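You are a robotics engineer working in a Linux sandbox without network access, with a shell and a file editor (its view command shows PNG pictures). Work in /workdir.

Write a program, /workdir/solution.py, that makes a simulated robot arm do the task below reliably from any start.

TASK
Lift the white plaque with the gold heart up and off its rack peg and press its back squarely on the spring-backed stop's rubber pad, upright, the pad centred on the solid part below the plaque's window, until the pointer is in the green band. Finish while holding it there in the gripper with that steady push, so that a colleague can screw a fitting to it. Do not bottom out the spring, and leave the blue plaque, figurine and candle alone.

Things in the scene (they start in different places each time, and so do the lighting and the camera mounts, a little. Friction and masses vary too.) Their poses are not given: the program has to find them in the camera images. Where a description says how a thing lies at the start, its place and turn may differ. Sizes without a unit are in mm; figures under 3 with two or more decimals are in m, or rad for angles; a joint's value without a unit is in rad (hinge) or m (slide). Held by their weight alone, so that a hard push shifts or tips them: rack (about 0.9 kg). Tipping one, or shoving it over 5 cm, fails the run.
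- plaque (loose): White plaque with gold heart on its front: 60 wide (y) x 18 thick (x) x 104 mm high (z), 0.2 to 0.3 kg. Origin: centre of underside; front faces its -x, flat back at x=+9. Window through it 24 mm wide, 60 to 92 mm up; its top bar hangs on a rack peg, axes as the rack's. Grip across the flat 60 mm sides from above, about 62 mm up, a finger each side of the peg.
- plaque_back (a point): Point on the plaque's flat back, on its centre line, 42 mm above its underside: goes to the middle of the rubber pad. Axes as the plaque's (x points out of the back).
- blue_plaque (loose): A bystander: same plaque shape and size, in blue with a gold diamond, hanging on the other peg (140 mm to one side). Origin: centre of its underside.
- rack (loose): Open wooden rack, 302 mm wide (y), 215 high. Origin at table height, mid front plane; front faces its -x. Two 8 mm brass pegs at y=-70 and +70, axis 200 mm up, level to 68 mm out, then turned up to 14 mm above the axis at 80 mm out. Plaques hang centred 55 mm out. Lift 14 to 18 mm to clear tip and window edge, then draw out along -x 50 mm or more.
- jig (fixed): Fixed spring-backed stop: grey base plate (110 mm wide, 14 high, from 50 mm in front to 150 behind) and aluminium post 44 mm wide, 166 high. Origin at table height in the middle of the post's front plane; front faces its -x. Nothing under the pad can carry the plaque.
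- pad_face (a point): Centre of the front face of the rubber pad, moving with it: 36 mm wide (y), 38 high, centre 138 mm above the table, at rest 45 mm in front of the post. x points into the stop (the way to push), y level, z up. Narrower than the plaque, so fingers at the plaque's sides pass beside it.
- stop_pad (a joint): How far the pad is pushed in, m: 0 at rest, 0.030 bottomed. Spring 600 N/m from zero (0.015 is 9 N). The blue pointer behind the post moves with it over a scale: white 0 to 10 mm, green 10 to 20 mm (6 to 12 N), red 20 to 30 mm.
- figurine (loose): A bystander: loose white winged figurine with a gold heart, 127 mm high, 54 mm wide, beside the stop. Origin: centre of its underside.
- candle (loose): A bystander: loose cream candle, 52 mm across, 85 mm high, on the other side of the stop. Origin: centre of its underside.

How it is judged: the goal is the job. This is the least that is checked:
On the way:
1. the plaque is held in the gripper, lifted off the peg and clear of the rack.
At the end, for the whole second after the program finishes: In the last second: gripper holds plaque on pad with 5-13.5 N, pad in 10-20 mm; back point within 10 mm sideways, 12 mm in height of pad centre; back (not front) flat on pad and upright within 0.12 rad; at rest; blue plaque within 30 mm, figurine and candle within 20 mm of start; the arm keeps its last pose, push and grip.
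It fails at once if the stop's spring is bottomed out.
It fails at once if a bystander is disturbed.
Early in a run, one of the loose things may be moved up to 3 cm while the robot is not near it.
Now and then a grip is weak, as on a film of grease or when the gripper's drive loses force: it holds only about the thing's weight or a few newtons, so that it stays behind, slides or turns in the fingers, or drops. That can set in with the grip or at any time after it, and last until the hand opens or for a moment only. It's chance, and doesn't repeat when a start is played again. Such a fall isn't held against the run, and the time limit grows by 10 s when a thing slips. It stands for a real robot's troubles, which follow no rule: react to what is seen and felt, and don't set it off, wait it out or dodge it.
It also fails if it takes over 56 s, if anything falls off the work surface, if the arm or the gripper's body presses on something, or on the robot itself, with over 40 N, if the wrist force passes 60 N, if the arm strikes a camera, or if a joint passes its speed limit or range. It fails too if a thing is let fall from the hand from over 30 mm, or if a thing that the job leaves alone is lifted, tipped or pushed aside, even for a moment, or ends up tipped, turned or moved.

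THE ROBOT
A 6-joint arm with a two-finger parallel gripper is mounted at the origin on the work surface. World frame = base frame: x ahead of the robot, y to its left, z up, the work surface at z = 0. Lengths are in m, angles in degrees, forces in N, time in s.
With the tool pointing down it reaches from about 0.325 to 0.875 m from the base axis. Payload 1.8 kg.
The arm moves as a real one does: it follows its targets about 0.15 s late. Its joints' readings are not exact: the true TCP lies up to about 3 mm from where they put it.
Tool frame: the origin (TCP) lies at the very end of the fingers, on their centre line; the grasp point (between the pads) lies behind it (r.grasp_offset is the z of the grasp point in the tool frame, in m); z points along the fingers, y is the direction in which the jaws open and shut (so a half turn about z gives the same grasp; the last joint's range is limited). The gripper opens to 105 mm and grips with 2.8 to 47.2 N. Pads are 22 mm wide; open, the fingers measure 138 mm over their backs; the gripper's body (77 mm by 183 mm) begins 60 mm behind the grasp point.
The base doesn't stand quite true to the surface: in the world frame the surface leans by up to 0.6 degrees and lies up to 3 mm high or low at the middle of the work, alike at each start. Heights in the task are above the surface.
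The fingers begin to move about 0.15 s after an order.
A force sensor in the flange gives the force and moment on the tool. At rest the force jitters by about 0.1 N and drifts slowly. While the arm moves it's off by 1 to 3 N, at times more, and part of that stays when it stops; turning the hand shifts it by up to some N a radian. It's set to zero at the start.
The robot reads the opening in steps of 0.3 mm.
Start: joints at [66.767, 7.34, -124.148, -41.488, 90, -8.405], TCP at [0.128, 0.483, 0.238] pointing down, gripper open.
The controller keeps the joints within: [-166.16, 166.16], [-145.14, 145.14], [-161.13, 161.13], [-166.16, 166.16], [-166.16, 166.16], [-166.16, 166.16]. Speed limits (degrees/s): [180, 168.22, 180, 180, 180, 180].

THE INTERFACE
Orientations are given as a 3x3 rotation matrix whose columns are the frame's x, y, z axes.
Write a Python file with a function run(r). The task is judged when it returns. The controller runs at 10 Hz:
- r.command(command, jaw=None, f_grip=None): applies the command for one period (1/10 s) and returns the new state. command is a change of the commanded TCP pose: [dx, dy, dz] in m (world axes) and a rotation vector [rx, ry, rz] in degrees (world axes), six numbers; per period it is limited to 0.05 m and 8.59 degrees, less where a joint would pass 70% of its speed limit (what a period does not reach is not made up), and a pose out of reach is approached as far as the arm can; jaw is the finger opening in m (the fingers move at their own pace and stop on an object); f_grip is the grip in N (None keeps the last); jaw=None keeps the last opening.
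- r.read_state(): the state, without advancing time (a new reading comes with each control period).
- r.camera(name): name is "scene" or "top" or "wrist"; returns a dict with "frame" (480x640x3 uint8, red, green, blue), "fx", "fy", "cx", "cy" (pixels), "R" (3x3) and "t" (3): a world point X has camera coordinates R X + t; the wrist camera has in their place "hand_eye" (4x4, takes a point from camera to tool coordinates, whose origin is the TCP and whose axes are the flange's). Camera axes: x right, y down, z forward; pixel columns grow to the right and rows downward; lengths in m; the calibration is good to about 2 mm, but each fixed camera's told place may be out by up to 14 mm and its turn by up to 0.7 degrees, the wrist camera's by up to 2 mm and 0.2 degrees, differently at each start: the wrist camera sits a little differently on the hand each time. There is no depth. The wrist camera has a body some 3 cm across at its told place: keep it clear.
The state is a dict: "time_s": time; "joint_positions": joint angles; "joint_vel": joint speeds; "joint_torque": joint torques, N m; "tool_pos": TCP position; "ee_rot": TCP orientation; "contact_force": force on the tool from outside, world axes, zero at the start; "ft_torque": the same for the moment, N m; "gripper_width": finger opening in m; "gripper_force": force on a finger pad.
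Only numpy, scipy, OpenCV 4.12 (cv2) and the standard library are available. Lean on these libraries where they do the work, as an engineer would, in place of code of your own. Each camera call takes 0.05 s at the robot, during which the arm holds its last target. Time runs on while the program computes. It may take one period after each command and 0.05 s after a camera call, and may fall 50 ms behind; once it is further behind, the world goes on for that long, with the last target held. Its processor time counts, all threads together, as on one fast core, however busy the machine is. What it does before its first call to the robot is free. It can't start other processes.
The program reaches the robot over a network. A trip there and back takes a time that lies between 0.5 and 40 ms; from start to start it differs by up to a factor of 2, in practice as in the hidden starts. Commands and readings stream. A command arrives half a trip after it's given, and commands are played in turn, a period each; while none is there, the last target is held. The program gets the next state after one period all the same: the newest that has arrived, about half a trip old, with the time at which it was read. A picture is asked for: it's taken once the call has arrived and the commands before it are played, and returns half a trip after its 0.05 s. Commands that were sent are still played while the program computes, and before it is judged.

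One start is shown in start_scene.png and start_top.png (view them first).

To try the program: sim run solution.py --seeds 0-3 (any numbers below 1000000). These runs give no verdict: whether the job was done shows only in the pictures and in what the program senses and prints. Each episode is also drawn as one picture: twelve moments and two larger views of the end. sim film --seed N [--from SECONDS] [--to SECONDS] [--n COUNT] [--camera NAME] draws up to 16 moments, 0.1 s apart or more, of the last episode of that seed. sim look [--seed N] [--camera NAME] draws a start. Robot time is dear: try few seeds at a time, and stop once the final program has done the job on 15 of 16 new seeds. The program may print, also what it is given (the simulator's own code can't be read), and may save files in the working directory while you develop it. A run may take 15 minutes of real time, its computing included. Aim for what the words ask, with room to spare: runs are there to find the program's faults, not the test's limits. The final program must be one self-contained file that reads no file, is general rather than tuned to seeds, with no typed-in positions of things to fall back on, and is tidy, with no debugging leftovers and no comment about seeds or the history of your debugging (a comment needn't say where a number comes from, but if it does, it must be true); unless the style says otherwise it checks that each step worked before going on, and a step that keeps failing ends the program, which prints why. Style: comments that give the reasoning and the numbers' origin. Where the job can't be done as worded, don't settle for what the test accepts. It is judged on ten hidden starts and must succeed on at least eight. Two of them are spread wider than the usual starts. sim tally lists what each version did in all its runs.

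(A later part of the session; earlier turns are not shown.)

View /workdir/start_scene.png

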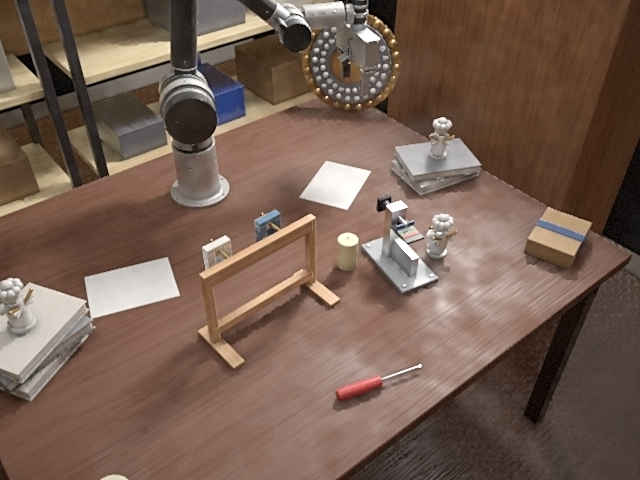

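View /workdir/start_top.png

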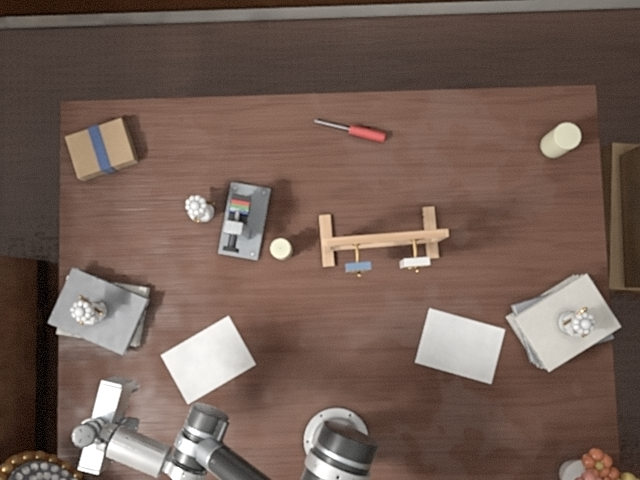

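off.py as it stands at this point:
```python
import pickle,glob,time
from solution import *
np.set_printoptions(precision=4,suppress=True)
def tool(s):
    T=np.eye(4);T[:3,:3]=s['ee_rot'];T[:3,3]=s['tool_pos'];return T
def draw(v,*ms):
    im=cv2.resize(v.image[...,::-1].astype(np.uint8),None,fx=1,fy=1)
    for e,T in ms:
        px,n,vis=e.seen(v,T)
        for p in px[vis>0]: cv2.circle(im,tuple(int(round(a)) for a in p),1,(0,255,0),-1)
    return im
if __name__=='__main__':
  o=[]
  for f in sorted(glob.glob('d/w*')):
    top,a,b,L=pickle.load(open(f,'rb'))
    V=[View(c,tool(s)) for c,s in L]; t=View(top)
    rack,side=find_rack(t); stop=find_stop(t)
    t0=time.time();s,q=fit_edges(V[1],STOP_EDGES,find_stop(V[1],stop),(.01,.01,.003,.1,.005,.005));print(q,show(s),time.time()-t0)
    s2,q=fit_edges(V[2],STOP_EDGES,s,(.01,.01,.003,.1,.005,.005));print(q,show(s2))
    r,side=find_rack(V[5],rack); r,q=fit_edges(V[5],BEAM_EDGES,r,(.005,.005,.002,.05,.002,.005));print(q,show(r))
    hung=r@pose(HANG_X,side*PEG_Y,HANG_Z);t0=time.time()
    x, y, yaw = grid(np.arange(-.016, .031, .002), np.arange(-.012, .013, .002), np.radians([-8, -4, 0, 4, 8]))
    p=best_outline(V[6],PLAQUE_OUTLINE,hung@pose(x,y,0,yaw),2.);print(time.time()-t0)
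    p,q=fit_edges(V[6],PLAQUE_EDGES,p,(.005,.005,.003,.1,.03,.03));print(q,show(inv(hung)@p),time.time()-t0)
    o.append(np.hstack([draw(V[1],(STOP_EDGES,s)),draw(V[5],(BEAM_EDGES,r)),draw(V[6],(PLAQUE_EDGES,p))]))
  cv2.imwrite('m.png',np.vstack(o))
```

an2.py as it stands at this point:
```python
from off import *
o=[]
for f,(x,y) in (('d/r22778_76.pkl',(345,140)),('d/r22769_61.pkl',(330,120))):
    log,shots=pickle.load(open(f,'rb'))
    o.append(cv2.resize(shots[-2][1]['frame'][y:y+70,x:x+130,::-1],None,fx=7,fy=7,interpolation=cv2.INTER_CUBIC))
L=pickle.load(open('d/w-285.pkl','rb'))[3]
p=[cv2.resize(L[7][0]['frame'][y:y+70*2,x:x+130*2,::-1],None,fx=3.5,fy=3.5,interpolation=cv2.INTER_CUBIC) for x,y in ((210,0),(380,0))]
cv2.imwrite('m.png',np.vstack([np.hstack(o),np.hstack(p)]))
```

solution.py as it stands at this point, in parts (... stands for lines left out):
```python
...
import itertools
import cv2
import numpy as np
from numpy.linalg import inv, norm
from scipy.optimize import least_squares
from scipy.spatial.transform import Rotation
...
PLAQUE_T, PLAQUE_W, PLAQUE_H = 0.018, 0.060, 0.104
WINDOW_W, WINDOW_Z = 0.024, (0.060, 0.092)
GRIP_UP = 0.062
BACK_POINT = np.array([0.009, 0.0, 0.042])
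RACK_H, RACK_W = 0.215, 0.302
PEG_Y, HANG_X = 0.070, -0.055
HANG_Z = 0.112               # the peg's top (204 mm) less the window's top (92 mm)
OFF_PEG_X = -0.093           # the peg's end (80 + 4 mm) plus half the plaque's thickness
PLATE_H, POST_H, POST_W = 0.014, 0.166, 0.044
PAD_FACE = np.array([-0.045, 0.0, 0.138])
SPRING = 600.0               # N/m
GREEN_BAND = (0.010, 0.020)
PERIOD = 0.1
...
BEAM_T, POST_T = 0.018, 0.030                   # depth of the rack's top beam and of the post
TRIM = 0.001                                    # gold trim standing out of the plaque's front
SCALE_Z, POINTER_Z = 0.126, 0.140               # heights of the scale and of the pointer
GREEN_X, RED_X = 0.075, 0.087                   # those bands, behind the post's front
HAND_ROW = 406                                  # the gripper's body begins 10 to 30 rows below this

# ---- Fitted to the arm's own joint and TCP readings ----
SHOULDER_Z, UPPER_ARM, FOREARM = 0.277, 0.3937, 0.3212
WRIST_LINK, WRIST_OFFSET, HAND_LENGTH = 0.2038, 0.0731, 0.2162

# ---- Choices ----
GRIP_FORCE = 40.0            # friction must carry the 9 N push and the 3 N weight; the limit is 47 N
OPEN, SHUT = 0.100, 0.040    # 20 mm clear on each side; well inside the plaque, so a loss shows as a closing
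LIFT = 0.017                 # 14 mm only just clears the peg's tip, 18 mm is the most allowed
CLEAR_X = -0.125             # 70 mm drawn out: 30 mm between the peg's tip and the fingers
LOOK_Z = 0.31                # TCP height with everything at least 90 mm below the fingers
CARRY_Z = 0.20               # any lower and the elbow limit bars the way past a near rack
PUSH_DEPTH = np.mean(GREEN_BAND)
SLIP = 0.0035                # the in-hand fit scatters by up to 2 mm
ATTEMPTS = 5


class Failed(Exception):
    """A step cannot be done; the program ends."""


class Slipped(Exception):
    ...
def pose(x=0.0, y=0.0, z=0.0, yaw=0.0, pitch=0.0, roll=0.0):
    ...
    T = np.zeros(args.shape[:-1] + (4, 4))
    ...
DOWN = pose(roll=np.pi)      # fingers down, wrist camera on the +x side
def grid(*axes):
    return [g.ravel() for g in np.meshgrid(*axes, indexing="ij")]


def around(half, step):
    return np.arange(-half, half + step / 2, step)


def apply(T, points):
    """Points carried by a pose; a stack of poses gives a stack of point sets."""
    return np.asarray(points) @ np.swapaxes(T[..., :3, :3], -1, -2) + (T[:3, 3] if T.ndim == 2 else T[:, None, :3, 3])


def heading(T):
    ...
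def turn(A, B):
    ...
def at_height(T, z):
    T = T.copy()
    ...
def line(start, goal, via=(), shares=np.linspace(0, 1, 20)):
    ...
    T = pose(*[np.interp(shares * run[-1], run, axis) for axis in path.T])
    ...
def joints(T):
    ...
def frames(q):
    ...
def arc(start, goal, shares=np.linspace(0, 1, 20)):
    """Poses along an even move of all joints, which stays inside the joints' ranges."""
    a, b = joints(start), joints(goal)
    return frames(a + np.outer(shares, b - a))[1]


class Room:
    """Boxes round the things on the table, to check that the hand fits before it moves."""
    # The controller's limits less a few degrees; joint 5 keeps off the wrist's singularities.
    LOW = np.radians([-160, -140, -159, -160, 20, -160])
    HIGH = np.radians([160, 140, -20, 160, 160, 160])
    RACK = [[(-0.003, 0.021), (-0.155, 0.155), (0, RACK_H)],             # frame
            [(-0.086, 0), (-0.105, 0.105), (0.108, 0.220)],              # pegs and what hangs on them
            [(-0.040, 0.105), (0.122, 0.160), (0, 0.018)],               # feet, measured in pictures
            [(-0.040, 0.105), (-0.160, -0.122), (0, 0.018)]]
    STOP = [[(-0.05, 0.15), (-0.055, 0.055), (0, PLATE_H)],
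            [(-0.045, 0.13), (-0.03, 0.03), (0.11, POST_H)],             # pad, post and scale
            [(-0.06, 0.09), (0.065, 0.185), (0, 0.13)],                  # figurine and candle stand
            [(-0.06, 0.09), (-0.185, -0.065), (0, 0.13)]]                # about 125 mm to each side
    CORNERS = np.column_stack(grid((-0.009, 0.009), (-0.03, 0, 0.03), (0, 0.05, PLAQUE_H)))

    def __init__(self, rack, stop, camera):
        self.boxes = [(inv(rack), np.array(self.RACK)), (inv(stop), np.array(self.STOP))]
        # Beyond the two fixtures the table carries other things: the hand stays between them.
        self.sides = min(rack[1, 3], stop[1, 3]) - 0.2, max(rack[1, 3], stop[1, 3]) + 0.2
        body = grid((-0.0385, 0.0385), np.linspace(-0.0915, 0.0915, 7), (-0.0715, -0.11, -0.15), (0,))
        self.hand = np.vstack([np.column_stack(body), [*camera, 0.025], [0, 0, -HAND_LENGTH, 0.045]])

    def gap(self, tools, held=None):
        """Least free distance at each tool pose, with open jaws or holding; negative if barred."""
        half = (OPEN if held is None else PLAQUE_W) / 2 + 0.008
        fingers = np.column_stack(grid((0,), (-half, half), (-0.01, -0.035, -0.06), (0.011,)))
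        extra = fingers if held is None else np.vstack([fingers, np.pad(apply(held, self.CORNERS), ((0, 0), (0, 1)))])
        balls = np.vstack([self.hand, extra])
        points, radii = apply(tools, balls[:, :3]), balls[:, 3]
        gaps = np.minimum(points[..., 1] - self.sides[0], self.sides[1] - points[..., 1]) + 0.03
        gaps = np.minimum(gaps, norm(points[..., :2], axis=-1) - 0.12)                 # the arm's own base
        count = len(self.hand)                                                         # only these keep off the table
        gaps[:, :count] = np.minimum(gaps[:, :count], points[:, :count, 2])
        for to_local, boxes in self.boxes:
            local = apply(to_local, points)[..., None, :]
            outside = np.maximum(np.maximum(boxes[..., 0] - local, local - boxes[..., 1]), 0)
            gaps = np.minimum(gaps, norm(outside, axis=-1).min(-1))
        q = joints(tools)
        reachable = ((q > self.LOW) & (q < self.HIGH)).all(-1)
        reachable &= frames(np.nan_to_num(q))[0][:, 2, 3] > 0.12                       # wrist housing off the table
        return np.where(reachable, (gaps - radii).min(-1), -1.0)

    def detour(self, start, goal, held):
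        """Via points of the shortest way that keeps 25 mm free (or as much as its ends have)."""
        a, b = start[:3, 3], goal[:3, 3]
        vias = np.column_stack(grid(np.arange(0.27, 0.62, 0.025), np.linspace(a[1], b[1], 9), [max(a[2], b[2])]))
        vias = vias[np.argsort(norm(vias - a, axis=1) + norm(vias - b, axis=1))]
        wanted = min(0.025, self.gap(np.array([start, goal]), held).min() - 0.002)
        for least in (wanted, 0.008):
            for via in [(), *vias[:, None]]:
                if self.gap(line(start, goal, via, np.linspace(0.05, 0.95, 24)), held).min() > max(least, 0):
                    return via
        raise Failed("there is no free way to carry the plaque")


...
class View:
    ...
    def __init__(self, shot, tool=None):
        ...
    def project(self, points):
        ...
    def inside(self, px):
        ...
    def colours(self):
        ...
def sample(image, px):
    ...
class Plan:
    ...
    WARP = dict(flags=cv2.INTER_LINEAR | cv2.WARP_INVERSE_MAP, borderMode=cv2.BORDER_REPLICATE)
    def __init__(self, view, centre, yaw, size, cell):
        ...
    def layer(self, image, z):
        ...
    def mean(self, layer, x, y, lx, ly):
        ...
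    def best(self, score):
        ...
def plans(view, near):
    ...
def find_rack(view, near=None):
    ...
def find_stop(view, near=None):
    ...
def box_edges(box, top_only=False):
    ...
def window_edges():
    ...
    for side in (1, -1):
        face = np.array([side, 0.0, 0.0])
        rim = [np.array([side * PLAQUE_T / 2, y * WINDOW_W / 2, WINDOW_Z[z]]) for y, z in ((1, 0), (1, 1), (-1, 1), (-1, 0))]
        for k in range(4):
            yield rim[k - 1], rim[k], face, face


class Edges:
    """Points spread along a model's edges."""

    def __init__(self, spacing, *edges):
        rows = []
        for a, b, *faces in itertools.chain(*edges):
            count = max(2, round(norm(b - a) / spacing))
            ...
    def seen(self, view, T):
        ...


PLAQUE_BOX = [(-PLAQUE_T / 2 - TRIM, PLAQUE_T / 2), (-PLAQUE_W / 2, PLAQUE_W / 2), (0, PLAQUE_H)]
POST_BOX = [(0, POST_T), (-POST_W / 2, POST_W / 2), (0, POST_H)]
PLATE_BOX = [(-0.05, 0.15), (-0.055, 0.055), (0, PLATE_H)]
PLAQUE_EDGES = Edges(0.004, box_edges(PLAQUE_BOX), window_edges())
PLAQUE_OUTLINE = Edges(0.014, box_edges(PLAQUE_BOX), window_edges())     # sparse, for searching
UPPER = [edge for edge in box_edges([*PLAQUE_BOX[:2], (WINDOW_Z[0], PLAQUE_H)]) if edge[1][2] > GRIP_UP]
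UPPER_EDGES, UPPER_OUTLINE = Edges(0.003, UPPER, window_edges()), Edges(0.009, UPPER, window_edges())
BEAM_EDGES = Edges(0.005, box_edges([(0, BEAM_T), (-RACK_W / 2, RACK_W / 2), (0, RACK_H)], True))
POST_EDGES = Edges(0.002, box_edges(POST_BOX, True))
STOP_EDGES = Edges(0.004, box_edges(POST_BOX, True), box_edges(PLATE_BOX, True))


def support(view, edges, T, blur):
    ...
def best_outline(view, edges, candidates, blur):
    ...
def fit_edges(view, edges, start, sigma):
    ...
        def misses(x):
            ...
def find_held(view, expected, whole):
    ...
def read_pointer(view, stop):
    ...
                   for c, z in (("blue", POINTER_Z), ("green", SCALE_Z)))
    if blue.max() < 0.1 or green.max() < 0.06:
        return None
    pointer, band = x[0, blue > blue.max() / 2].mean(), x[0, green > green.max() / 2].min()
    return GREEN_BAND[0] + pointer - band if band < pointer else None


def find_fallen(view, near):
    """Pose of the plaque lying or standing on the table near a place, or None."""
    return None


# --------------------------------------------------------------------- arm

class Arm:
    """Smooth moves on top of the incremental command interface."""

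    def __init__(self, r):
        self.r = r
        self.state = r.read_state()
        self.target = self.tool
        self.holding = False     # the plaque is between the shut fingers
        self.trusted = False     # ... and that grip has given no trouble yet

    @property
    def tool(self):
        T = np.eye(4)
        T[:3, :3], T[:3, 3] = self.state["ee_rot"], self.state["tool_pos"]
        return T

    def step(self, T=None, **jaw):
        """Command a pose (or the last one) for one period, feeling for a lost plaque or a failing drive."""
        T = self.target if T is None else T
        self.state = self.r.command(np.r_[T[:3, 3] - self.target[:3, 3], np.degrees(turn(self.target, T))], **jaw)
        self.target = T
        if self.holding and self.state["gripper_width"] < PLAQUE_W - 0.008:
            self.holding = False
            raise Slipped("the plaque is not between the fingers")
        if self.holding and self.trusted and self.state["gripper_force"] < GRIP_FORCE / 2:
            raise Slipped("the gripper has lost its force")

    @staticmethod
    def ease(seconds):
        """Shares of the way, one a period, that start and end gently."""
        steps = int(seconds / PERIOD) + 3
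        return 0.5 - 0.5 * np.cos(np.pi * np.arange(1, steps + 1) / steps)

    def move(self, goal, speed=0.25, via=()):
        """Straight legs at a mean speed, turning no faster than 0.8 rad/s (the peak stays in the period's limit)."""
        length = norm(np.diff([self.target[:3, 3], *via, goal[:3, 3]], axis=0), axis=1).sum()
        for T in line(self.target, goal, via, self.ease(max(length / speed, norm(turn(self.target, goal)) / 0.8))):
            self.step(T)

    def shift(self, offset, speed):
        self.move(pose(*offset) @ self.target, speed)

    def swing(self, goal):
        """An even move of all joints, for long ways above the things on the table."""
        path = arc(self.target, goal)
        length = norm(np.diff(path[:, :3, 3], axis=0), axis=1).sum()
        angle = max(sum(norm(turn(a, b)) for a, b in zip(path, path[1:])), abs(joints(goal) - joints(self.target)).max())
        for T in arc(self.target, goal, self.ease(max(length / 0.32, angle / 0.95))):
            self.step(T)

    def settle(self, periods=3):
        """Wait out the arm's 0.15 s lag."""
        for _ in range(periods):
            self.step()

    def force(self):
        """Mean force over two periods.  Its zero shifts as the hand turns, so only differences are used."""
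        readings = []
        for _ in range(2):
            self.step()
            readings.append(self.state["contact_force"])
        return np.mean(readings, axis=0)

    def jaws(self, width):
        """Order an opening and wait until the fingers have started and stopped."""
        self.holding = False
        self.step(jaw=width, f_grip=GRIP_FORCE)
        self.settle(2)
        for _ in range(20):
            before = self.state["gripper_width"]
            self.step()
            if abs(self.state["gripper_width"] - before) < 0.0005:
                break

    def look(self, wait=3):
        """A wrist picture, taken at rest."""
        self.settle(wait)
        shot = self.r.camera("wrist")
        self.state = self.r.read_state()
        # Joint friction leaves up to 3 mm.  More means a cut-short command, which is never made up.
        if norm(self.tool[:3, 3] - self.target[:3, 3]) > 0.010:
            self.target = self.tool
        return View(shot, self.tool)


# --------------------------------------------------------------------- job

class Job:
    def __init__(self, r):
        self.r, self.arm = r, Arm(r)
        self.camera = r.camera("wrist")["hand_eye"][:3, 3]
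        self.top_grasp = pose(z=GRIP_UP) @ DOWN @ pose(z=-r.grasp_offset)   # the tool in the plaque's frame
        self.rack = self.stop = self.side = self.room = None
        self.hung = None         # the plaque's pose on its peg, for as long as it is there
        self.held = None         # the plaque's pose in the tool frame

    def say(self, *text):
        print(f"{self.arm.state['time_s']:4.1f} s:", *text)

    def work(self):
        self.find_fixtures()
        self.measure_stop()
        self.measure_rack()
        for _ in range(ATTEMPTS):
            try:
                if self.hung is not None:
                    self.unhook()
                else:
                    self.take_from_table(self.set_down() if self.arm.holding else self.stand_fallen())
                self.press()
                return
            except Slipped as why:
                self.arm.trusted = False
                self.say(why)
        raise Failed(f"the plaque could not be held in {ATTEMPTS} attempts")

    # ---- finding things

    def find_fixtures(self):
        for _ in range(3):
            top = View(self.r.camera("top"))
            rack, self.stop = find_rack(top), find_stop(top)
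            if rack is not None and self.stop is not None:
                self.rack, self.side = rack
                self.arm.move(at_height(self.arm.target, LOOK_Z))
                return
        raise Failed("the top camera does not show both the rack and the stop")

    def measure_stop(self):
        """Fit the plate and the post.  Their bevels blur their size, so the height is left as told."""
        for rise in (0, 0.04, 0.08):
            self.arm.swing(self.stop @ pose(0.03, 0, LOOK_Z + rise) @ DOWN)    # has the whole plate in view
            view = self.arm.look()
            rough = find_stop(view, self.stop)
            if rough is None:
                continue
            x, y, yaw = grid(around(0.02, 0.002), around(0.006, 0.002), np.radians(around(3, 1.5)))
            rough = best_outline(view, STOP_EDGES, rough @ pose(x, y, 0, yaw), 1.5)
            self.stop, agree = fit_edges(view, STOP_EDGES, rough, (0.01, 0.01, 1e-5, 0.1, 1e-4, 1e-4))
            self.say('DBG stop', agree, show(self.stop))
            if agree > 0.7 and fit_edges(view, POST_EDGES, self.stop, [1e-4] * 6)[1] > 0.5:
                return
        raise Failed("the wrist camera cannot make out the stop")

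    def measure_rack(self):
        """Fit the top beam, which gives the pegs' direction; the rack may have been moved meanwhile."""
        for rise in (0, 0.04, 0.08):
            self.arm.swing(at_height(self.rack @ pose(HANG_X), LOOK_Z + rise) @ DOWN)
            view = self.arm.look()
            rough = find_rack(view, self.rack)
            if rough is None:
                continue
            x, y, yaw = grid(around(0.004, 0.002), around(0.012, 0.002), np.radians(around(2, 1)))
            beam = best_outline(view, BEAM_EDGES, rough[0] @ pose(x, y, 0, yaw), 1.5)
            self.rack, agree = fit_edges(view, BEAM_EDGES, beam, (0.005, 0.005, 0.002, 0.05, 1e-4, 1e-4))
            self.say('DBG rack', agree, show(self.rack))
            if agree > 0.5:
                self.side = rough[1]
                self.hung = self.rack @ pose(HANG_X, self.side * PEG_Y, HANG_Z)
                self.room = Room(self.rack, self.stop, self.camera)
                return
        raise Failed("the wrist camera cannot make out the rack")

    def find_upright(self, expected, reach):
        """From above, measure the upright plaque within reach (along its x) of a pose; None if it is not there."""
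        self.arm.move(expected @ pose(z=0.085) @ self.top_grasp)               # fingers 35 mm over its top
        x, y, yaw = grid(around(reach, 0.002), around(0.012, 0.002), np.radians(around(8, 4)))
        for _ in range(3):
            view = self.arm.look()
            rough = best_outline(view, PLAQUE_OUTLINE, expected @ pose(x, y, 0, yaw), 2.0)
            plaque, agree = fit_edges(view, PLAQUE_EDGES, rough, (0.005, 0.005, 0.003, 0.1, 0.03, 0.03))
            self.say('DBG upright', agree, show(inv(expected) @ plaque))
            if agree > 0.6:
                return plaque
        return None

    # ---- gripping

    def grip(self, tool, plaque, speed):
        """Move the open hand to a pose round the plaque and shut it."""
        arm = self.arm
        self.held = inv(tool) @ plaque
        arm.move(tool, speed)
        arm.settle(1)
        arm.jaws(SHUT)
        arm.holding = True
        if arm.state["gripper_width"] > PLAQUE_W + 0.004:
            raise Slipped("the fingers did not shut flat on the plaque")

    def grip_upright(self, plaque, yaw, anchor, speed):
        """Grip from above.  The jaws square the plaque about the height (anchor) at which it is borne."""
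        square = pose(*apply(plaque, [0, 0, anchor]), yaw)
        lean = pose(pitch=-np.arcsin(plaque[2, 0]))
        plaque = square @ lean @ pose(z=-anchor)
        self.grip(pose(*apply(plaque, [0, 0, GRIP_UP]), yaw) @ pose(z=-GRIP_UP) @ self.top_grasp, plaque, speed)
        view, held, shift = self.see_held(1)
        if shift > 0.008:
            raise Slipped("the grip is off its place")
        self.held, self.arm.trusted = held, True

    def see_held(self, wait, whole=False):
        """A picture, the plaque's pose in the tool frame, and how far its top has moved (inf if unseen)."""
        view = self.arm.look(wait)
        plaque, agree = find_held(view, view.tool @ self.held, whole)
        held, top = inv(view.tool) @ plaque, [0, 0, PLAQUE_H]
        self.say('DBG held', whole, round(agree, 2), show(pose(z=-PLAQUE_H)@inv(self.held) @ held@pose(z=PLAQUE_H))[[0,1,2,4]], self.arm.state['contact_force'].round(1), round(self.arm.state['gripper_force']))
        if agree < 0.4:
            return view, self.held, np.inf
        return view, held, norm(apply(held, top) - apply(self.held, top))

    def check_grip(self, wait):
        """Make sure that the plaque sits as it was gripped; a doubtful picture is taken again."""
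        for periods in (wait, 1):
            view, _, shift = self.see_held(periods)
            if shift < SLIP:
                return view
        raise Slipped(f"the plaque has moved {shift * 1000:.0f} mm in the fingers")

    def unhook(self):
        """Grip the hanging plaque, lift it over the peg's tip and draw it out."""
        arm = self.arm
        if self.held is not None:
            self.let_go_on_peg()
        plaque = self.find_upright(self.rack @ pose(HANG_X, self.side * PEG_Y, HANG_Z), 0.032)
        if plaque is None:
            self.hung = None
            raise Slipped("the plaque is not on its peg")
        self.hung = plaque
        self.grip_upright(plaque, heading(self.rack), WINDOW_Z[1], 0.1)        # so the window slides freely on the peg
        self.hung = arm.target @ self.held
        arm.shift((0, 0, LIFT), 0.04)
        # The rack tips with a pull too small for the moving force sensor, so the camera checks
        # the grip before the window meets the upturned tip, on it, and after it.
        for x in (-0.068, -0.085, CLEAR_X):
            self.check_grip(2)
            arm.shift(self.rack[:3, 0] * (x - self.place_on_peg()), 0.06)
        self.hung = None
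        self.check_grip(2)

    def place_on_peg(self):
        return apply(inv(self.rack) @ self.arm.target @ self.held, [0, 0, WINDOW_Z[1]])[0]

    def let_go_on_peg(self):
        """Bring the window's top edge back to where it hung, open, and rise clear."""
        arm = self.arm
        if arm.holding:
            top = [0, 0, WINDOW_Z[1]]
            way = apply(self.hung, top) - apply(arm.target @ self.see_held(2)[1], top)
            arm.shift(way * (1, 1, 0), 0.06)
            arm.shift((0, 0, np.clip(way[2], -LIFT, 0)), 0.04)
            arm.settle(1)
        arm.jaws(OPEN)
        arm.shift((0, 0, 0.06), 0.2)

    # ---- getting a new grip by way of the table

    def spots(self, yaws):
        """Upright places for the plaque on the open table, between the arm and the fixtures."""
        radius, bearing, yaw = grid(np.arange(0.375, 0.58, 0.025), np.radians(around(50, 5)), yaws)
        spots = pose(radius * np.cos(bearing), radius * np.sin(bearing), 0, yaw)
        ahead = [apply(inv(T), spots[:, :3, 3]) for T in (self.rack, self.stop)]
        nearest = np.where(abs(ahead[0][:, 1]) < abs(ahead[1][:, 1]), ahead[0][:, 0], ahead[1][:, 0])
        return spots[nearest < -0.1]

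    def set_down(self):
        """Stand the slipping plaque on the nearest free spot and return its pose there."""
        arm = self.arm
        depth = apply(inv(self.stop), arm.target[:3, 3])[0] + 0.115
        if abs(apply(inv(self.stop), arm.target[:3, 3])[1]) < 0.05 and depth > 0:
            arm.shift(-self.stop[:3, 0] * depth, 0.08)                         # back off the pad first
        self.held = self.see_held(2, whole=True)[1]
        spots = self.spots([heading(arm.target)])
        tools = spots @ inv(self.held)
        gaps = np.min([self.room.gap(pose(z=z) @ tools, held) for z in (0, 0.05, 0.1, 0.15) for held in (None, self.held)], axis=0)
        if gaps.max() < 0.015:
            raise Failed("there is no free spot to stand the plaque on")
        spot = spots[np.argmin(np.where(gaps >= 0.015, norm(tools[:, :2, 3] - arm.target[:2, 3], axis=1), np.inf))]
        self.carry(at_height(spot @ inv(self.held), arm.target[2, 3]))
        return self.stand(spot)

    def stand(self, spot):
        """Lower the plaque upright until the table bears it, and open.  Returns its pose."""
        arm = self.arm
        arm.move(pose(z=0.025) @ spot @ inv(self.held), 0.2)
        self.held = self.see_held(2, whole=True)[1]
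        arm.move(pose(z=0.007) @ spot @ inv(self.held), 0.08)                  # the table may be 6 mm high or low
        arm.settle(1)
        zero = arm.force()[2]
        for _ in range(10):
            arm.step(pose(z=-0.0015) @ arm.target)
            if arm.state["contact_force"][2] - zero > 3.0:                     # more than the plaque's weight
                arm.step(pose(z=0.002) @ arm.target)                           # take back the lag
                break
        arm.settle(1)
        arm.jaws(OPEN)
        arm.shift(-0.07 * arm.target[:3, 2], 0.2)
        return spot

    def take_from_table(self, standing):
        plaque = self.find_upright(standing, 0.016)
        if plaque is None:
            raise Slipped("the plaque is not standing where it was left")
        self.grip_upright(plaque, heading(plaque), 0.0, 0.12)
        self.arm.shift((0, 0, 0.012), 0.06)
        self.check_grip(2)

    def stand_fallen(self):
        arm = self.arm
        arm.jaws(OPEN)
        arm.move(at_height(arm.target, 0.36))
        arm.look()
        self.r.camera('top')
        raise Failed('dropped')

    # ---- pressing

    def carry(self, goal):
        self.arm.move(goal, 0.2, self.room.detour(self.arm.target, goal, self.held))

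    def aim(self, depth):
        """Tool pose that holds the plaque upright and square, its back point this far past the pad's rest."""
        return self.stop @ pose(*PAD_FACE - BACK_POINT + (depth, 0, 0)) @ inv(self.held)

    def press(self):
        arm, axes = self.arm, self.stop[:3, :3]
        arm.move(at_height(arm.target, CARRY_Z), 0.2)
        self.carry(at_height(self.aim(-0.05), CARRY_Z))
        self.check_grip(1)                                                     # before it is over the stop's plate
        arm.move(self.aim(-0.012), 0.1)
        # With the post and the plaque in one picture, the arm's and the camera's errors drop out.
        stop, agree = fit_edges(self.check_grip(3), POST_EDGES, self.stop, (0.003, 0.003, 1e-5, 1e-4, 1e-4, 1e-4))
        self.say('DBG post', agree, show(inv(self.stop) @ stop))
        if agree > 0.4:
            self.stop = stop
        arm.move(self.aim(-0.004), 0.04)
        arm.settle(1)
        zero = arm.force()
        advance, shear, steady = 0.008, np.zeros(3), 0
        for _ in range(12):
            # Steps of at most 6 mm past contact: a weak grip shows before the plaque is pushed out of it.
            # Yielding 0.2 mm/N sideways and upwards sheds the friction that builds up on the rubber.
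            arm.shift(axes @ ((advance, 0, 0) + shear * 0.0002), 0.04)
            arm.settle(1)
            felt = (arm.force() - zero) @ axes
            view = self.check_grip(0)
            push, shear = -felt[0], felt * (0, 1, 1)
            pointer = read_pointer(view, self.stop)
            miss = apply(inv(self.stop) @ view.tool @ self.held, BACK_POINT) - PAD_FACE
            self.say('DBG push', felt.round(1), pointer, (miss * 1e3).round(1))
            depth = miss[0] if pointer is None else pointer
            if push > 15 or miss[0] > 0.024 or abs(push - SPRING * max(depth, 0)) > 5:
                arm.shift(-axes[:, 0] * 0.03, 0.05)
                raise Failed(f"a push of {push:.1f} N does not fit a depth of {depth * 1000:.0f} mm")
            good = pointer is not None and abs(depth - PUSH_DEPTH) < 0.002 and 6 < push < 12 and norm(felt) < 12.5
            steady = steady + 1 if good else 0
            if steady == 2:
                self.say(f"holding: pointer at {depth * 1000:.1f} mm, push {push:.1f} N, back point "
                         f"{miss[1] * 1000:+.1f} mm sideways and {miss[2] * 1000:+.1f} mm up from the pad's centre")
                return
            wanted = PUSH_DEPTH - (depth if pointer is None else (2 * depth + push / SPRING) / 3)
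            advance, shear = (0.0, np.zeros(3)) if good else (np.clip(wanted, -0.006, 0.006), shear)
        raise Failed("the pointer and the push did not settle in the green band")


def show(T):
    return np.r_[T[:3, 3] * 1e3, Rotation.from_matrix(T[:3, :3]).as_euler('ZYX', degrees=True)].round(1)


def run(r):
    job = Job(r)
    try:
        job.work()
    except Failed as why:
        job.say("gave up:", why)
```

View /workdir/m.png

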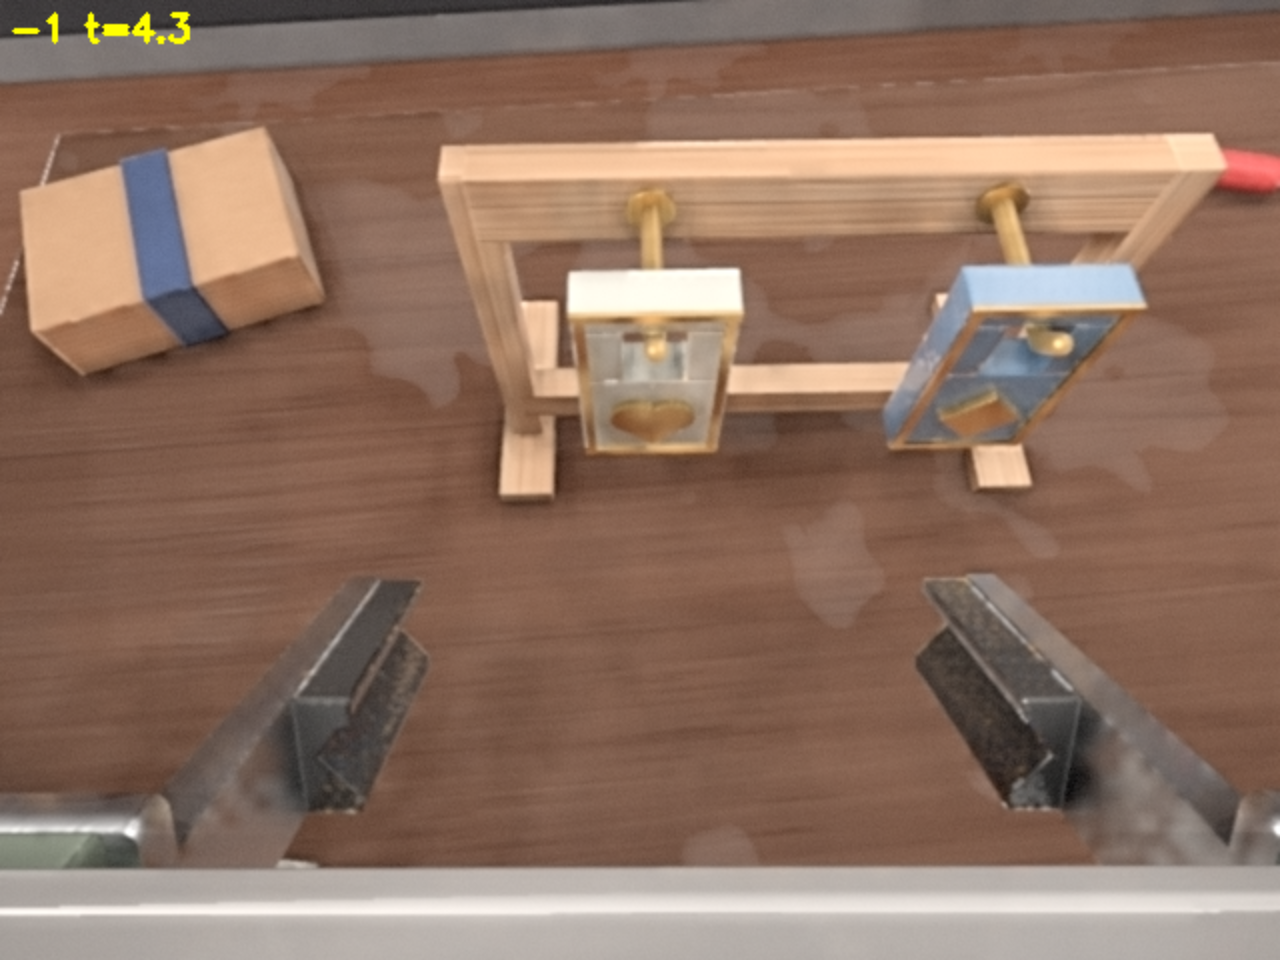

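```bash
cd /workdir; python3 - <<'E'
s=open('solution.py').read()
def rep(a,b):
    global s
    assert s.count(a)>=1,a
    s=s.replace(a,b)
def between(a,b,new):
    global s
    i=s.index(a);j=s.index(b,i);s=s[:i]+new+s[j:]
rep("OPEN, SHUT = 0.100, 0.040    # 20 mm clear on each side; well inside the plaque, so a loss shows as a closing","PLAY = 0.040                 # the open jaws stand 20 mm clear on each side")
between("    def gap(self","    def detour",'''    def gap(self, tools, held=None, width=PLAQUE_W):
        """Least free distance at each tool pose, negative if it is barred.

        The jaws are shut on a plaque at the pose held, or else open round the given width.
        """
        half = (width + (PLAY if held is None else 0)) / 2 + 0.008
        balls = [self.hand, np.column_stack(grid((0,), (-half, half), (-0.01, -0.035, -0.06), (0.011,)))]
        if held is not None:
            balls.append(np.pad(apply(held, PLAQUE_POINTS), ((0, 0), (0, 1))))
        balls = np.vstack(balls)
        points, radii = apply(tools, balls[:, :3]), balls[:, 3]
        gaps = np.minimum(points[..., 1] - self.sides[0], self.sides[1] - points[..., 1])
        gaps = np.minimum(gaps, norm(points[..., :2], axis=-1) - 0.12)                 # the arm's own base
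        count = len(self.hand)                                                         # only these keep off the table
        gaps[:, :count] = np.minimum(gaps[:, :count], points[:, :count, 2])
        for to_local, boxes in self.boxes:
            local = apply(to_local, points)[..., None, :]
            outside = np.maximum(np.maximum(boxes[..., 0] - local, local - boxes[..., 1]), 0)
            gaps = np.minimum(gaps, norm(outside, axis=-1).min(-1))
        q = joints(tools)
        reachable = ((q > self.LOW) & (q < self.HIGH)).all(-1)
        reachable &= frames(np.nan_to_num(q))[0][:, 2, 3] > 0.12                       # wrist housing off the table
        return np.where(reachable, (gaps - radii).min(-1), -1.0)

    def way_over(self, start, goal, held=None, width=PLAQUE_W):
        """The lowest free way up, across and down, as three poses to go to; None if there is none."""
        ends = self.gap(np.array([start, goal]), held, width)
        for z in (0.15, 0.22, 0.30) if ends[1] > MARGIN else ():                       # 0.15 clears a standing plaque
            up, over = (at_height(T, max(z, T[2, 3])) for T in (start, goal))
            if np.isfinite(joints(np.array([up, over]))).all():
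                rise, rest = line(start, up), np.concatenate([arc(up, over), line(over, goal)])
                if (self.gap(rise, held, width).min() > min(MARGIN, ends[0] - 0.002)
                        and self.gap(rest, held, width).min() > MARGIN):
                    return up, over, goal
        return None

''')
rep("""    CORNERS = np.column_stack(grid((-0.009, 0.009), (-0.03, 0, 0.03), (0, 0.05, PLAQUE_H)))
""","")
rep("self.sides = min(rack[1, 3], stop[1, 3]) - 0.2, max(rack[1, 3], stop[1, 3]) + 0.2","self.sides = min(rack[1, 3], stop[1, 3]) - 0.23, max(rack[1, 3], stop[1, 3]) + 0.23")
rep("for least in (wanted, 0.008):","for least in (wanted, MARGIN):")
rep("ATTEMPTS = 5","MARGIN = 0.008               # least planned clearance: the arm and the pictures are each good to 3 mm\nATTEMPTS = 5")
rep('''def apply(T''','''PLAQUE_POINTS = np.column_stack(grid((-0.009, 0.009), (-0.03, 0, 0.03), (0, 0.05, PLAQUE_H)))


def apply(T''')
rep("UPPER = [edge",'''BOX_EDGES = Edges(0.004, box_edges(PLAQUE_BOX))
TOP_END_MARKS = Edges(0.003, window_edges(), seam_edges())
UPPER = [edge''')
rep('''class Edges:''','''def seam_edges():
    """Fine lines round the plaque's faces, level with the window's top and bottom."""
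    for z, side in itertools.product(WINDOW_Z, (1, -1)):
        x, y = side * PLAQUE_T / 2, side * PLAQUE_W / 2
        yield np.array([-x, y, z]), np.array([x, y, z]), *[np.array([0.0, side, 0.0])] * 2
        yield np.array([x, -y, z]), np.array([x, y, z]), *[np.array([side, 0.0, 0.0])] * 2


class Edges:''')
between("def find_fallen","# --------------------------------------------------------------------- arm",'''def fit_fallen(view, rough):
    """Refine the pose of the plaque's box on the table; also returns its agreement."""
    centre = apply(rough, [0, 0, PLAQUE_H / 2])
    x, y, yaw = grid(around(0.008, 0.002), around(0.008, 0.002), np.radians(around(6, 2)))
    trials = pose(centre[0] + x, centre[1] + y, 0, yaw) @ pose(-centre[0], -centre[1]) @ rough
    return fit_edges(view, BOX_EDGES, best_outline(view, BOX_EDGES, trials, 1.5), [0.003] * 3 + [0.03] * 3)


def find_fallen(view, near):
    """Pose of the plaque's box on the table near a place, or None; its top and its front are not told apart.

    Each way of resting shows a white rectangle of known size at a known height.
    """
    rests = [(PLAQUE_H, PLAQUE_W, PLAQUE_T, pose(-PLAQUE_H / 2, 0, PLAQUE_T / 2, pitch=np.pi / 2)),     # flat
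             (PLAQUE_T, PLAQUE_H, PLAQUE_W, pose(0, PLAQUE_H / 2, PLAQUE_W / 2, roll=np.pi / 2)),       # on a side
             (PLAQUE_T, PLAQUE_W, PLAQUE_H, pose())]                                                    # on an end
    grey = view.image.min(-1)                          # the weakest colour: high only for white
    grey /= np.percentile(grey, 99.5)
    found = [[] for _ in rests]
    for yaw in np.radians(np.arange(0, 180, 6)):
        plan = Plan(view, near, yaw, 0.56, 0.003)
        for hits, (lx, ly, z, rest) in zip(found, rests):
            layer = plan.layer(grey, z)
            gx, gy = (np.tanh(abs(cv2.Sobel(layer, -1, *order)) * 2) for order in ((1, 0), (0, 1)))
            sides = [plan.mean(gx, k * lx / 2, 0, 0, ly - 0.006) for k in (1, -1)]
            sides += [plan.mean(gy, 0, k * ly / 2, lx - 0.006, 0) for k in (1, -1)]
            score, place = plan.best(np.prod(np.add(sides, 0.1), axis=0) ** 0.25 * plan.mean(layer, 0, 0, lx, ly))
            hits.append((score, place @ rest))
    fits = []
    for hits in found:
        tried = []
        for _, rough in sorted(hits, key=lambda hit: -hit[0]):
            if len(tried) < 3 and all(norm(rough[:3, 3] - other) > 0.03 for other in tried):
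                tried.append(rough[:3, 3])
                fits.append(fit_fallen(view, rough))
    DBG[:]=[(f[1],support(view, BOX_EDGES, f[0][None], 1.0)[0],f[0]) for f in fits]
    fits = np.array([T for T, agree in fits if agree > 0.7])
    return fits[np.argmax(support(view, BOX_EDGES, fits, 1.0))] if len(fits) else None

DBG=[]

def orient_fallen(view, box):
    """Of the box's four like poses, the one that has the window and the gold heart in their places."""
    ends = np.array([box, box @ pose(z=PLAQUE_H, roll=np.pi)])
    plaque = best_outline(view, TOP_END_MARKS, ends, 1.0)
    if apply(inv(plaque), view.eye)[0] > 0:
        plaque = plaque @ pose(yaw=np.pi)              # suppose that the face in view is the front
    # Places on the heart and on the white round it, read off a picture of the front.
    heart = grid((-0.012,), around(0.006, 0.003), (0.027, 0.031, 0.035))
    white = grid((-0.009,), (-0.019, 0.019), (0.012, 0.016, 0.056, 0.07))
    red, green, blue = cv2.split(view.image + 1)
    on, off = (np.median(sample((green - blue) / (red + green + blue), view.project(apply(plaque, np.column_stack(p)))[None]))
               for p in (heart, white))
    print('DBG orient',support(view, TOP_END_MARKS, ends, 1.0),on,off)
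    return plaque if on - off > 0.04 else plaque @ pose(yaw=np.pi)


''')
rep("        self.holding = False     # the plaque is between the shut fingers","        self.holding = None      # the width of what is between the shut fingers")
rep("""< PLAQUE_W - 0.008:
            self.holding = False""","""< self.holding - 0.008:
            self.holding = None""")
rep("< GRIP_FORCE / 2:","< 0.75 * GRIP_FORCE:")
rep('''        self.holding = False
        self.step(jaw''','''        self.holding, self.trusted = None, False
        self.step(jaw''')
rep('''    def settle(self''','''    def travel(self, up, over, goal):
        for go, T in ((self.move, up), (self.swing, over), (self.move, goal)):
            if not np.allclose(T, self.target, atol=1e-4):
                go(T)

    def back_off(self, width):
        """Open round a width and draw the fingers straight back."""
        self.jaws(width + PLAY)
        self.shift(-BACK_OFF * self.target[:3, 2], 0.2)

    def settle(self''')
rep("LIFT = 0.017 ","BACK_OFF = 0.065             # the fingers reach 54 mm past the plaque's top\nLIFT = 0.017 ")
rep("""        arm.jaws(OPEN)
        arm.shift((0, 0, 0.06), 0.2)""","        arm.back_off(PLAQUE_W)")
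between("    def grip(self","    def grip_upright",'''    def grip(self, tool, plaque, width):
        """Move the open hand to a pose round the plaque and shut it."""
        arm = self.arm
        self.held = inv(tool) @ plaque
        arm.move(tool, 0.11)
        arm.settle(1)
        arm.jaws(width - 0.016)                        # well inside, so that a loss shows as a closing
        if abs(arm.state["gripper_width"] - width) > 0.006:
            arm.back_off(width)
            raise Slipped("the fingers did not shut flat on the plaque")
        arm.holding = width

''')
rep("def grip_upright(self, plaque, yaw, anchor, speed)","def grip_upright(self, plaque, yaw, anchor)")
rep("plaque, speed)\n        view, held, shift = self.see_held(1)\n        if shift > 0.008:\n","plaque, PLAQUE_W)\n        _, held, shift = self.see_held(1)\n        if shift > 0.008:\n            self.arm.back_off(PLAQUE_W)\n")
rep("WINDOW_Z[1], 0.1)        #","WINDOW_Z[1])             #")
rep('''        if self.held is not None:
            self.let_go_on_peg()''','''        if self.held is not None:
            self.let_go_on_peg()''')
between("    def let_go_on_peg","    # ---- getting a new grip",'''    def let_go_on_peg(self):
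        """Bring the window's top edge back to where it hung, open, and rise clear."""
        arm = self.arm
        if arm.holding:
            top = [0, 0, WINDOW_Z[1]]
            way = apply(self.hung, top) - apply(arm.target @ self.see_held(2)[1], top)
            arm.shift(way * (1, 1, 0), 0.06)
            arm.shift((0, 0, np.clip(way[2], -LIFT, 0)), 0.04)
            arm.settle(1)
        if arm.state["gripper_width"] < PLAQUE_W + PLAY / 2:
            arm.back_off(PLAQUE_W)

''')
between("    def spots(self","    # ---- pressing",'''    def spots(self, yaws):
        """Upright places on the open table, before the fixtures, where the plaque can be gripped from above."""
        radius, bearing, yaw = grid(np.arange(0.38, 0.56, 0.035), np.radians(around(49, 7)), yaws)
        spots = pose(radius * np.cos(bearing), radius * np.sin(bearing), 0, yaw)
        (rack_x, rack_y, _), (stop_x, stop_y, _) = (apply(inv(T), spots[:, :3, 3]).T for T in (self.rack, self.stop))
        spots = spots[np.where(abs(rack_y) < abs(stop_y), rack_x, stop_x) < -0.1]
        for z in (0, 0.06, 0.12):
            spots = spots[self.room.gap(pose(z=z) @ spots @ self.top_grasp) > 2 * MARGIN]
        return spots

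    def set_down(self):
        """Stand the slipping plaque on the nearest free spot and return its pose there."""
        arm = self.arm
        x, y, _ = apply(inv(self.stop), arm.target[:3, 3])
        if x > -0.11 and abs(y) < 0.05:
            arm.shift(self.stop[:3, 0] * (-0.115 - x), 0.08)                   # off the pad and the plate first
        self.held = self.see_held(2, whole=True)[1]
        spots = self.spots([heading(arm.target)])
        spots = spots[self.room.gap(spots @ inv(self.held), self.held) > MARGIN]
        if not len(spots):
            raise Failed("there is no free spot to stand the plaque on")
        spot = spots[np.argmin(norm(spots[:, :2, 3] - arm.target[:2, 3], axis=1))]
        self.carry(at_height(spot @ inv(self.held), arm.target[2, 3]))
        arm.move(pose(z=0.03) @ spot @ inv(self.held), 0.2)
        self.held = self.see_held(2, whole=True)[1]                            # it may have crept further
        return self.stand(spot)

    def stand(self, spot):
        """Lower the plaque upright until the table bears it, and let go.  Returns its pose."""
        arm = self.arm
        arm.move(pose(z=0.008) @ spot @ inv(self.held), 0.08)                  # the table may be 6 mm high or low
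        zero = arm.force()[2]
        for _ in range(11):
            arm.step(pose(z=-0.0015) @ arm.target)
            if arm.state["contact_force"][2] - zero > 3.0:                     # more than the plaque's weight
                arm.step(pose(z=0.002) @ arm.target)                           # take back the lag
                break
        arm.settle(1)
        self.say('DBG stand',arm.state["contact_force"][2] - zero, show(arm.tool@self.held))
        arm.back_off(arm.holding)
        return spot

    def take_from_table(self, standing):
        arm = self.arm
        above = standing @ pose(z=0.085) @ self.top_grasp
        if norm(turn(arm.target, above)) > 0.5 or norm(arm.target[:2, 3] - above[:2, 3]) > 0.04:
            self.go_over(above)
        plaque = self.find_upright(standing, 0.016)
        if plaque is None:
            raise Slipped("the plaque is not standing where it was left")
        self.grip_upright(plaque, heading(plaque), 0.0)
        down = arm.target
        try:
            arm.shift((0, 0, 0.012), 0.06)
            self.check_grip(2)
        except Slipped:
            arm.trusted = False
            arm.move(down, 0.06)
            arm.back_off(PLAQUE_W)
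            raise

    def go_over(self, goal, width=PLAQUE_W):
        """Take the empty hand to a pose, opening it round a width on the way."""
        way = self.room.way_over(self.arm.target, goal, width=width)
        if way is None:
            raise Failed("there is no free way to the plaque")
        self.arm.step(jaw=width + PLAY)
        self.arm.travel(*way)

    def locate_fallen(self):
        """Look for the plaque from high up, then closely and from one side, to see its window and a face."""
        arm = self.arm
        place = arm.target[:2, 3]
        arm.step(jaw=PLAQUE_W + PLAY)
        arm.move(at_height(arm.target, LOOK_Z), 0.3)
        for outwards in (0, -0.06, 0.08):
            bearing = np.arctan2(place[1], place[0])
            if outwards or arm.target[2, 2] > -0.95:
                arm.swing(pose(*place, LOOK_Z + 0.05, bearing) @ pose(outwards) @ DOWN)
            box = find_fallen(arm.look(), place)
            if box is not None:
                break
        else:
            raise Failed("the plaque has fallen and cannot be found")
        centre, flat = apply(box, [0, 0, PLAQUE_H / 2]), abs(box[2, 0]) > 0.7
        facing = heading(arm.target)
        if not flat:
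            facing += (heading(box) - facing + np.pi / 2) % np.pi - np.pi / 2
        z, out = grid((0.17, 0.21, 0.26, LOOK_Z), (-0.04, 0, 0.04) if flat else (0.06, 0.03, 0))
        for close in pose(centre[0], centre[1], z, facing) @ pose(out) @ DOWN:
            way = self.room.way_over(arm.target, close)
            if way is not None:
                arm.swing(close) if self.room.gap(arc(arm.target, close)).min() > 2 * MARGIN else arm.travel(*way)
                break
        view = arm.look()
        box, agree = fit_fallen(view, box)
        self.say('DBG fallen', agree, show(box))
        if agree < 0.5:
            raise Slipped("the fallen plaque is not clear in the close picture")
        return orient_fallen(view, box)

    def grasps(self, plaque):
        """Tool poses and widths that can grip the plaque as it rests, the best for standing it up first."""
        tips = np.column_stack(grid((-0.011, 0.011), (-1, 1), (0,)))
        for lean, across, side, flip in itertools.product(np.radians((0, 25, 45, 60, 70)), (0, 1), (1, -1), (0, 1)):
            width = PLAQUE_T if across else PLAQUE_W
            # Across the thickness the pads take the solid part under the window, on the hand's side.
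            point = pose(0.015 * side, 0, 0.048) if across else pose(z=GRIP_UP)
            tool = (plaque @ pose(yaw=across * np.pi / 2) @ point @ pose(pitch=side * lean, yaw=0) @ pose(yaw=flip * np.pi)
                    @ DOWN @ pose(z=-self.r.grasp_offset))
            if tool[2, 2] > -0.6 or abs(tool[2, 1]) > 0.2:                     # from above, the jaws level
                continue
            # Keep the fingertips 5 mm off the table, and the palm 5 mm off the plaque.
            low = apply(tool, tips * (1, (width + PLAY) / 2, 1))[:, 2].min()
            palm = -0.0665 - apply(inv(tool) @ plaque, PLAQUE_POINTS)[:, 2].min()
            back = max(0, (0.005 - low) / -tool[2, 2], palm)
            if back < 0.017:
                yield tool @ pose(z=-back), width

    def stand_fallen(self):
        """Find the dropped plaque and see that it stands upright, free to be gripped.  Returns its pose."""
        arm, room = self.arm, self.room
        plaque = self.locate_fallen()
        if plaque[2, 2] > 0.9 and room.gap(pose(z=np.linspace(0, 0.085, 4)) @ plaque @ self.top_grasp).min() > MARGIN:
            return plaque
        # The hand grips leaning one way and sets down leaning the other, which turns the plaque upright.
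        spots = self.spots(np.radians(around(135, 22.5)))
        for tool, width in self.grasps(plaque):
            before, held = tool @ pose(z=-BACK_OFF), inv(tool) @ plaque
            if (room.gap(line(before, tool), width=width).min() < MARGIN / 2
                    or room.way_over(arm.target, before, width=width) is None):
                continue
            ends = spots @ inv(held)
            free = (room.gap(ends, width=width) > 2 * MARGIN) & (room.gap(ends @ pose(z=-BACK_OFF), width=width) > 2 * MARGIN)
            effort = abs(joints(ends) - joints(tool)).max(1) + abs(joints(spots @ self.top_grasp) - joints(ends)).max(1)
            effort += abs(joints(spots @ self.top_grasp)[:, 5])
            for spot in spots[free][np.argsort(effort[free])][:8]:
                way = room.way_over(before, pose(z=0.02) @ spot @ inv(held), held, width)
                if way is not None and room.way_over(spot @ inv(held) @ pose(z=-BACK_OFF), spot @ pose(z=0.085) @ self.top_grasp):
                    self.say('DBG plan', width, show(held), show(spot))
                    self.go_over(before, width)
                    self.grip(tool, plaque, width)
                    arm.move(before, 0.15)
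                    arm.travel(*way)
                    return self.stand(spot)
        raise Failed("the plaque has fallen where the hand cannot grip it and stand it up")

''')
between("        # With the post and the plaque in one","def show(",'''        # With the post and the plaque in one picture, the arm's and the camera's errors drop out.
        stop, agree = fit_edges(self.check_grip(3), POST_EDGES, self.stop, (0.003, 0.003, 1e-5, 1e-4, 1e-4, 1e-4))
        self.say('DBG post', agree, show(inv(self.stop) @ stop))
        if agree > 0.4:
            self.stop = stop
        arm.move(self.aim(-0.004), 0.04)
        arm.settle(1)
        zero = arm.force()
        advance, shear, slack, steady = 0.008, np.zeros(3), np.inf, 0
        for _ in range(12):
            # Steps of at most 6 mm past contact: a weak grip shows before the plaque is pushed out of it.
            # Yielding 0.2 mm/N sideways and upwards sheds the friction that builds up on the rubber.
            arm.shift(axes @ ((advance, 0, 0) + shear * 0.0002), 0.04)
            arm.settle(1)
            felt = (arm.force() - zero) @ axes
            view = self.check_grip(0)
            push, pointer = -felt[0], read_pointer(view, self.stop)
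            miss = apply(inv(self.stop) @ view.tool @ self.held, BACK_POINT) - PAD_FACE
            self.say('DBG push', felt.round(1), pointer, (miss * 1e3).round(1))
            # In a firm grip the hand's travel all goes into the spring.
            lost = miss[0] - push / SPRING
            if lost > min(slack + SLIP, 0.008):
                raise Slipped("the spring does not follow the hand: the plaque is giving way")
            if push > 1.5:
                slack = min(slack, lost)
            if push > 15 or lost < -0.008:
                arm.shift(-axes[:, 0] * 0.03, 0.05)
                raise Failed(f"a push of {push:.1f} N at {miss[0] * 1000:.0f} mm is not the spring's")
            # The pointer counts most: the force's zero wanders by a newton or two.
            depth = (miss[0] + push / SPRING) / 2 if pointer is None else (2 * pointer + push / SPRING) / 3
            good = pointer is not None and abs(pointer - PUSH_DEPTH) < 0.0025 and 6.5 < push < 11.5 and norm(felt) < 12.5
            steady = steady + 1 if good else 0
            if steady == 2:
                self.say(f"holding: pointer at {pointer * 1000:.1f} mm, push {push:.1f} N, back point "
                         f"{miss[1] * 1000:+.1f} mm sideways and {miss[2] * 1000:+.1f} mm up from the pad's centre")
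                return
            advance, shear = (0.0, np.zeros(3)) if good else (np.clip(PUSH_DEPTH - depth, -0.006, 0.006), felt * (0, 1, 1))
        raise Failed("the pointer and the push did not settle in the green band")


''')
rep("pose(pitch=side * lean, yaw=0)","pose(pitch=side * lean)")
open('solution.py','w').write(s)
E
cat > an2.py <<'E'
from off import *
import solution,sys
o=[]
for f in ('d/r22778_76.pkl','d/r22769_61.pkl'):
    log,shots=pickle.load(open(f,'rb'))
    v=View(shots[-2][1],tool(shots[-2][2]));t=time.time()
    b=find_fallen(v,v.tool[:2,3]);print(time.time()-t)
    for a in solution.DBG: print(round(a[0],2),round(a[1]),show(a[2]))
    p=orient_fallen(v,b);print(show(p))
    o.append(draw(v,(PLAQUE_EDGES,p)))
cv2.imwrite('m.png',np.hstack(o))
E
python3 an2.py
```

```text
0.650179386138916
0.73 150 [235.8 257.8  10.6 136.2  69.8 106.6]
0.67 115 [489.6 123.8  19.5 138.5  89.3 129.7]
0.51 65 [566.9 106.9  27.2  68.6  89.3 -31.3]
1.0 237 [440.2  86.8  31.5   8.9  -0.1  89. ]
0.42 0 [551.5 334.8  29.6  65.8  -1.1  99. ]
0.63 10 [549.9 258.   30.  136.2  -6.5  87.6]
0.92 131 [442.7  52.7 -28.3   8.3   2.4  -3.7]
0.66 140 [ 449.6   36.7   27.8 -175.2   -4.7    1.8]
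0.02 -38 [154.1  14.1   0.  166.    0.   -0. ]
DBG orient [30.8568 24.0203] 0.043312367 0.034193054
[440.2  86.8  31.5   8.9  -0.1  89. ]
0.6401305198669434
0.35 16 [133.9 365.3   9.8 154.2  89.5 125.1]
0.67 161 [315.4 270.    8.8 178.4  81.6  59.9]
0.46 78 [242.  229.7   9.  117.8  87.6  -0.3]
1.0 240 [372.3 238.9  28.1  -2.9   4.3  85.5]
1.0 237 [366.4 134.9  33.2 177.1  -4.2  94.2]
0.43 -14 [257.2 560.6  35.   54.2  -6.2  90.1]
0.96 105 [364.7 204.8 -26.  177.9  -4.9   4.5]
0.58 56 [411.  497.8  -1.6 170.2  -4.3  -0.2]
0.29 -20 [333.5 489.2  -0.7  69.2  -4.   -6.7]
DBG orient [57.4467 39.2424] 0.047817804 0.027209548
[372.3 238.9  28.1  -2.9   4.3  85.5]
```

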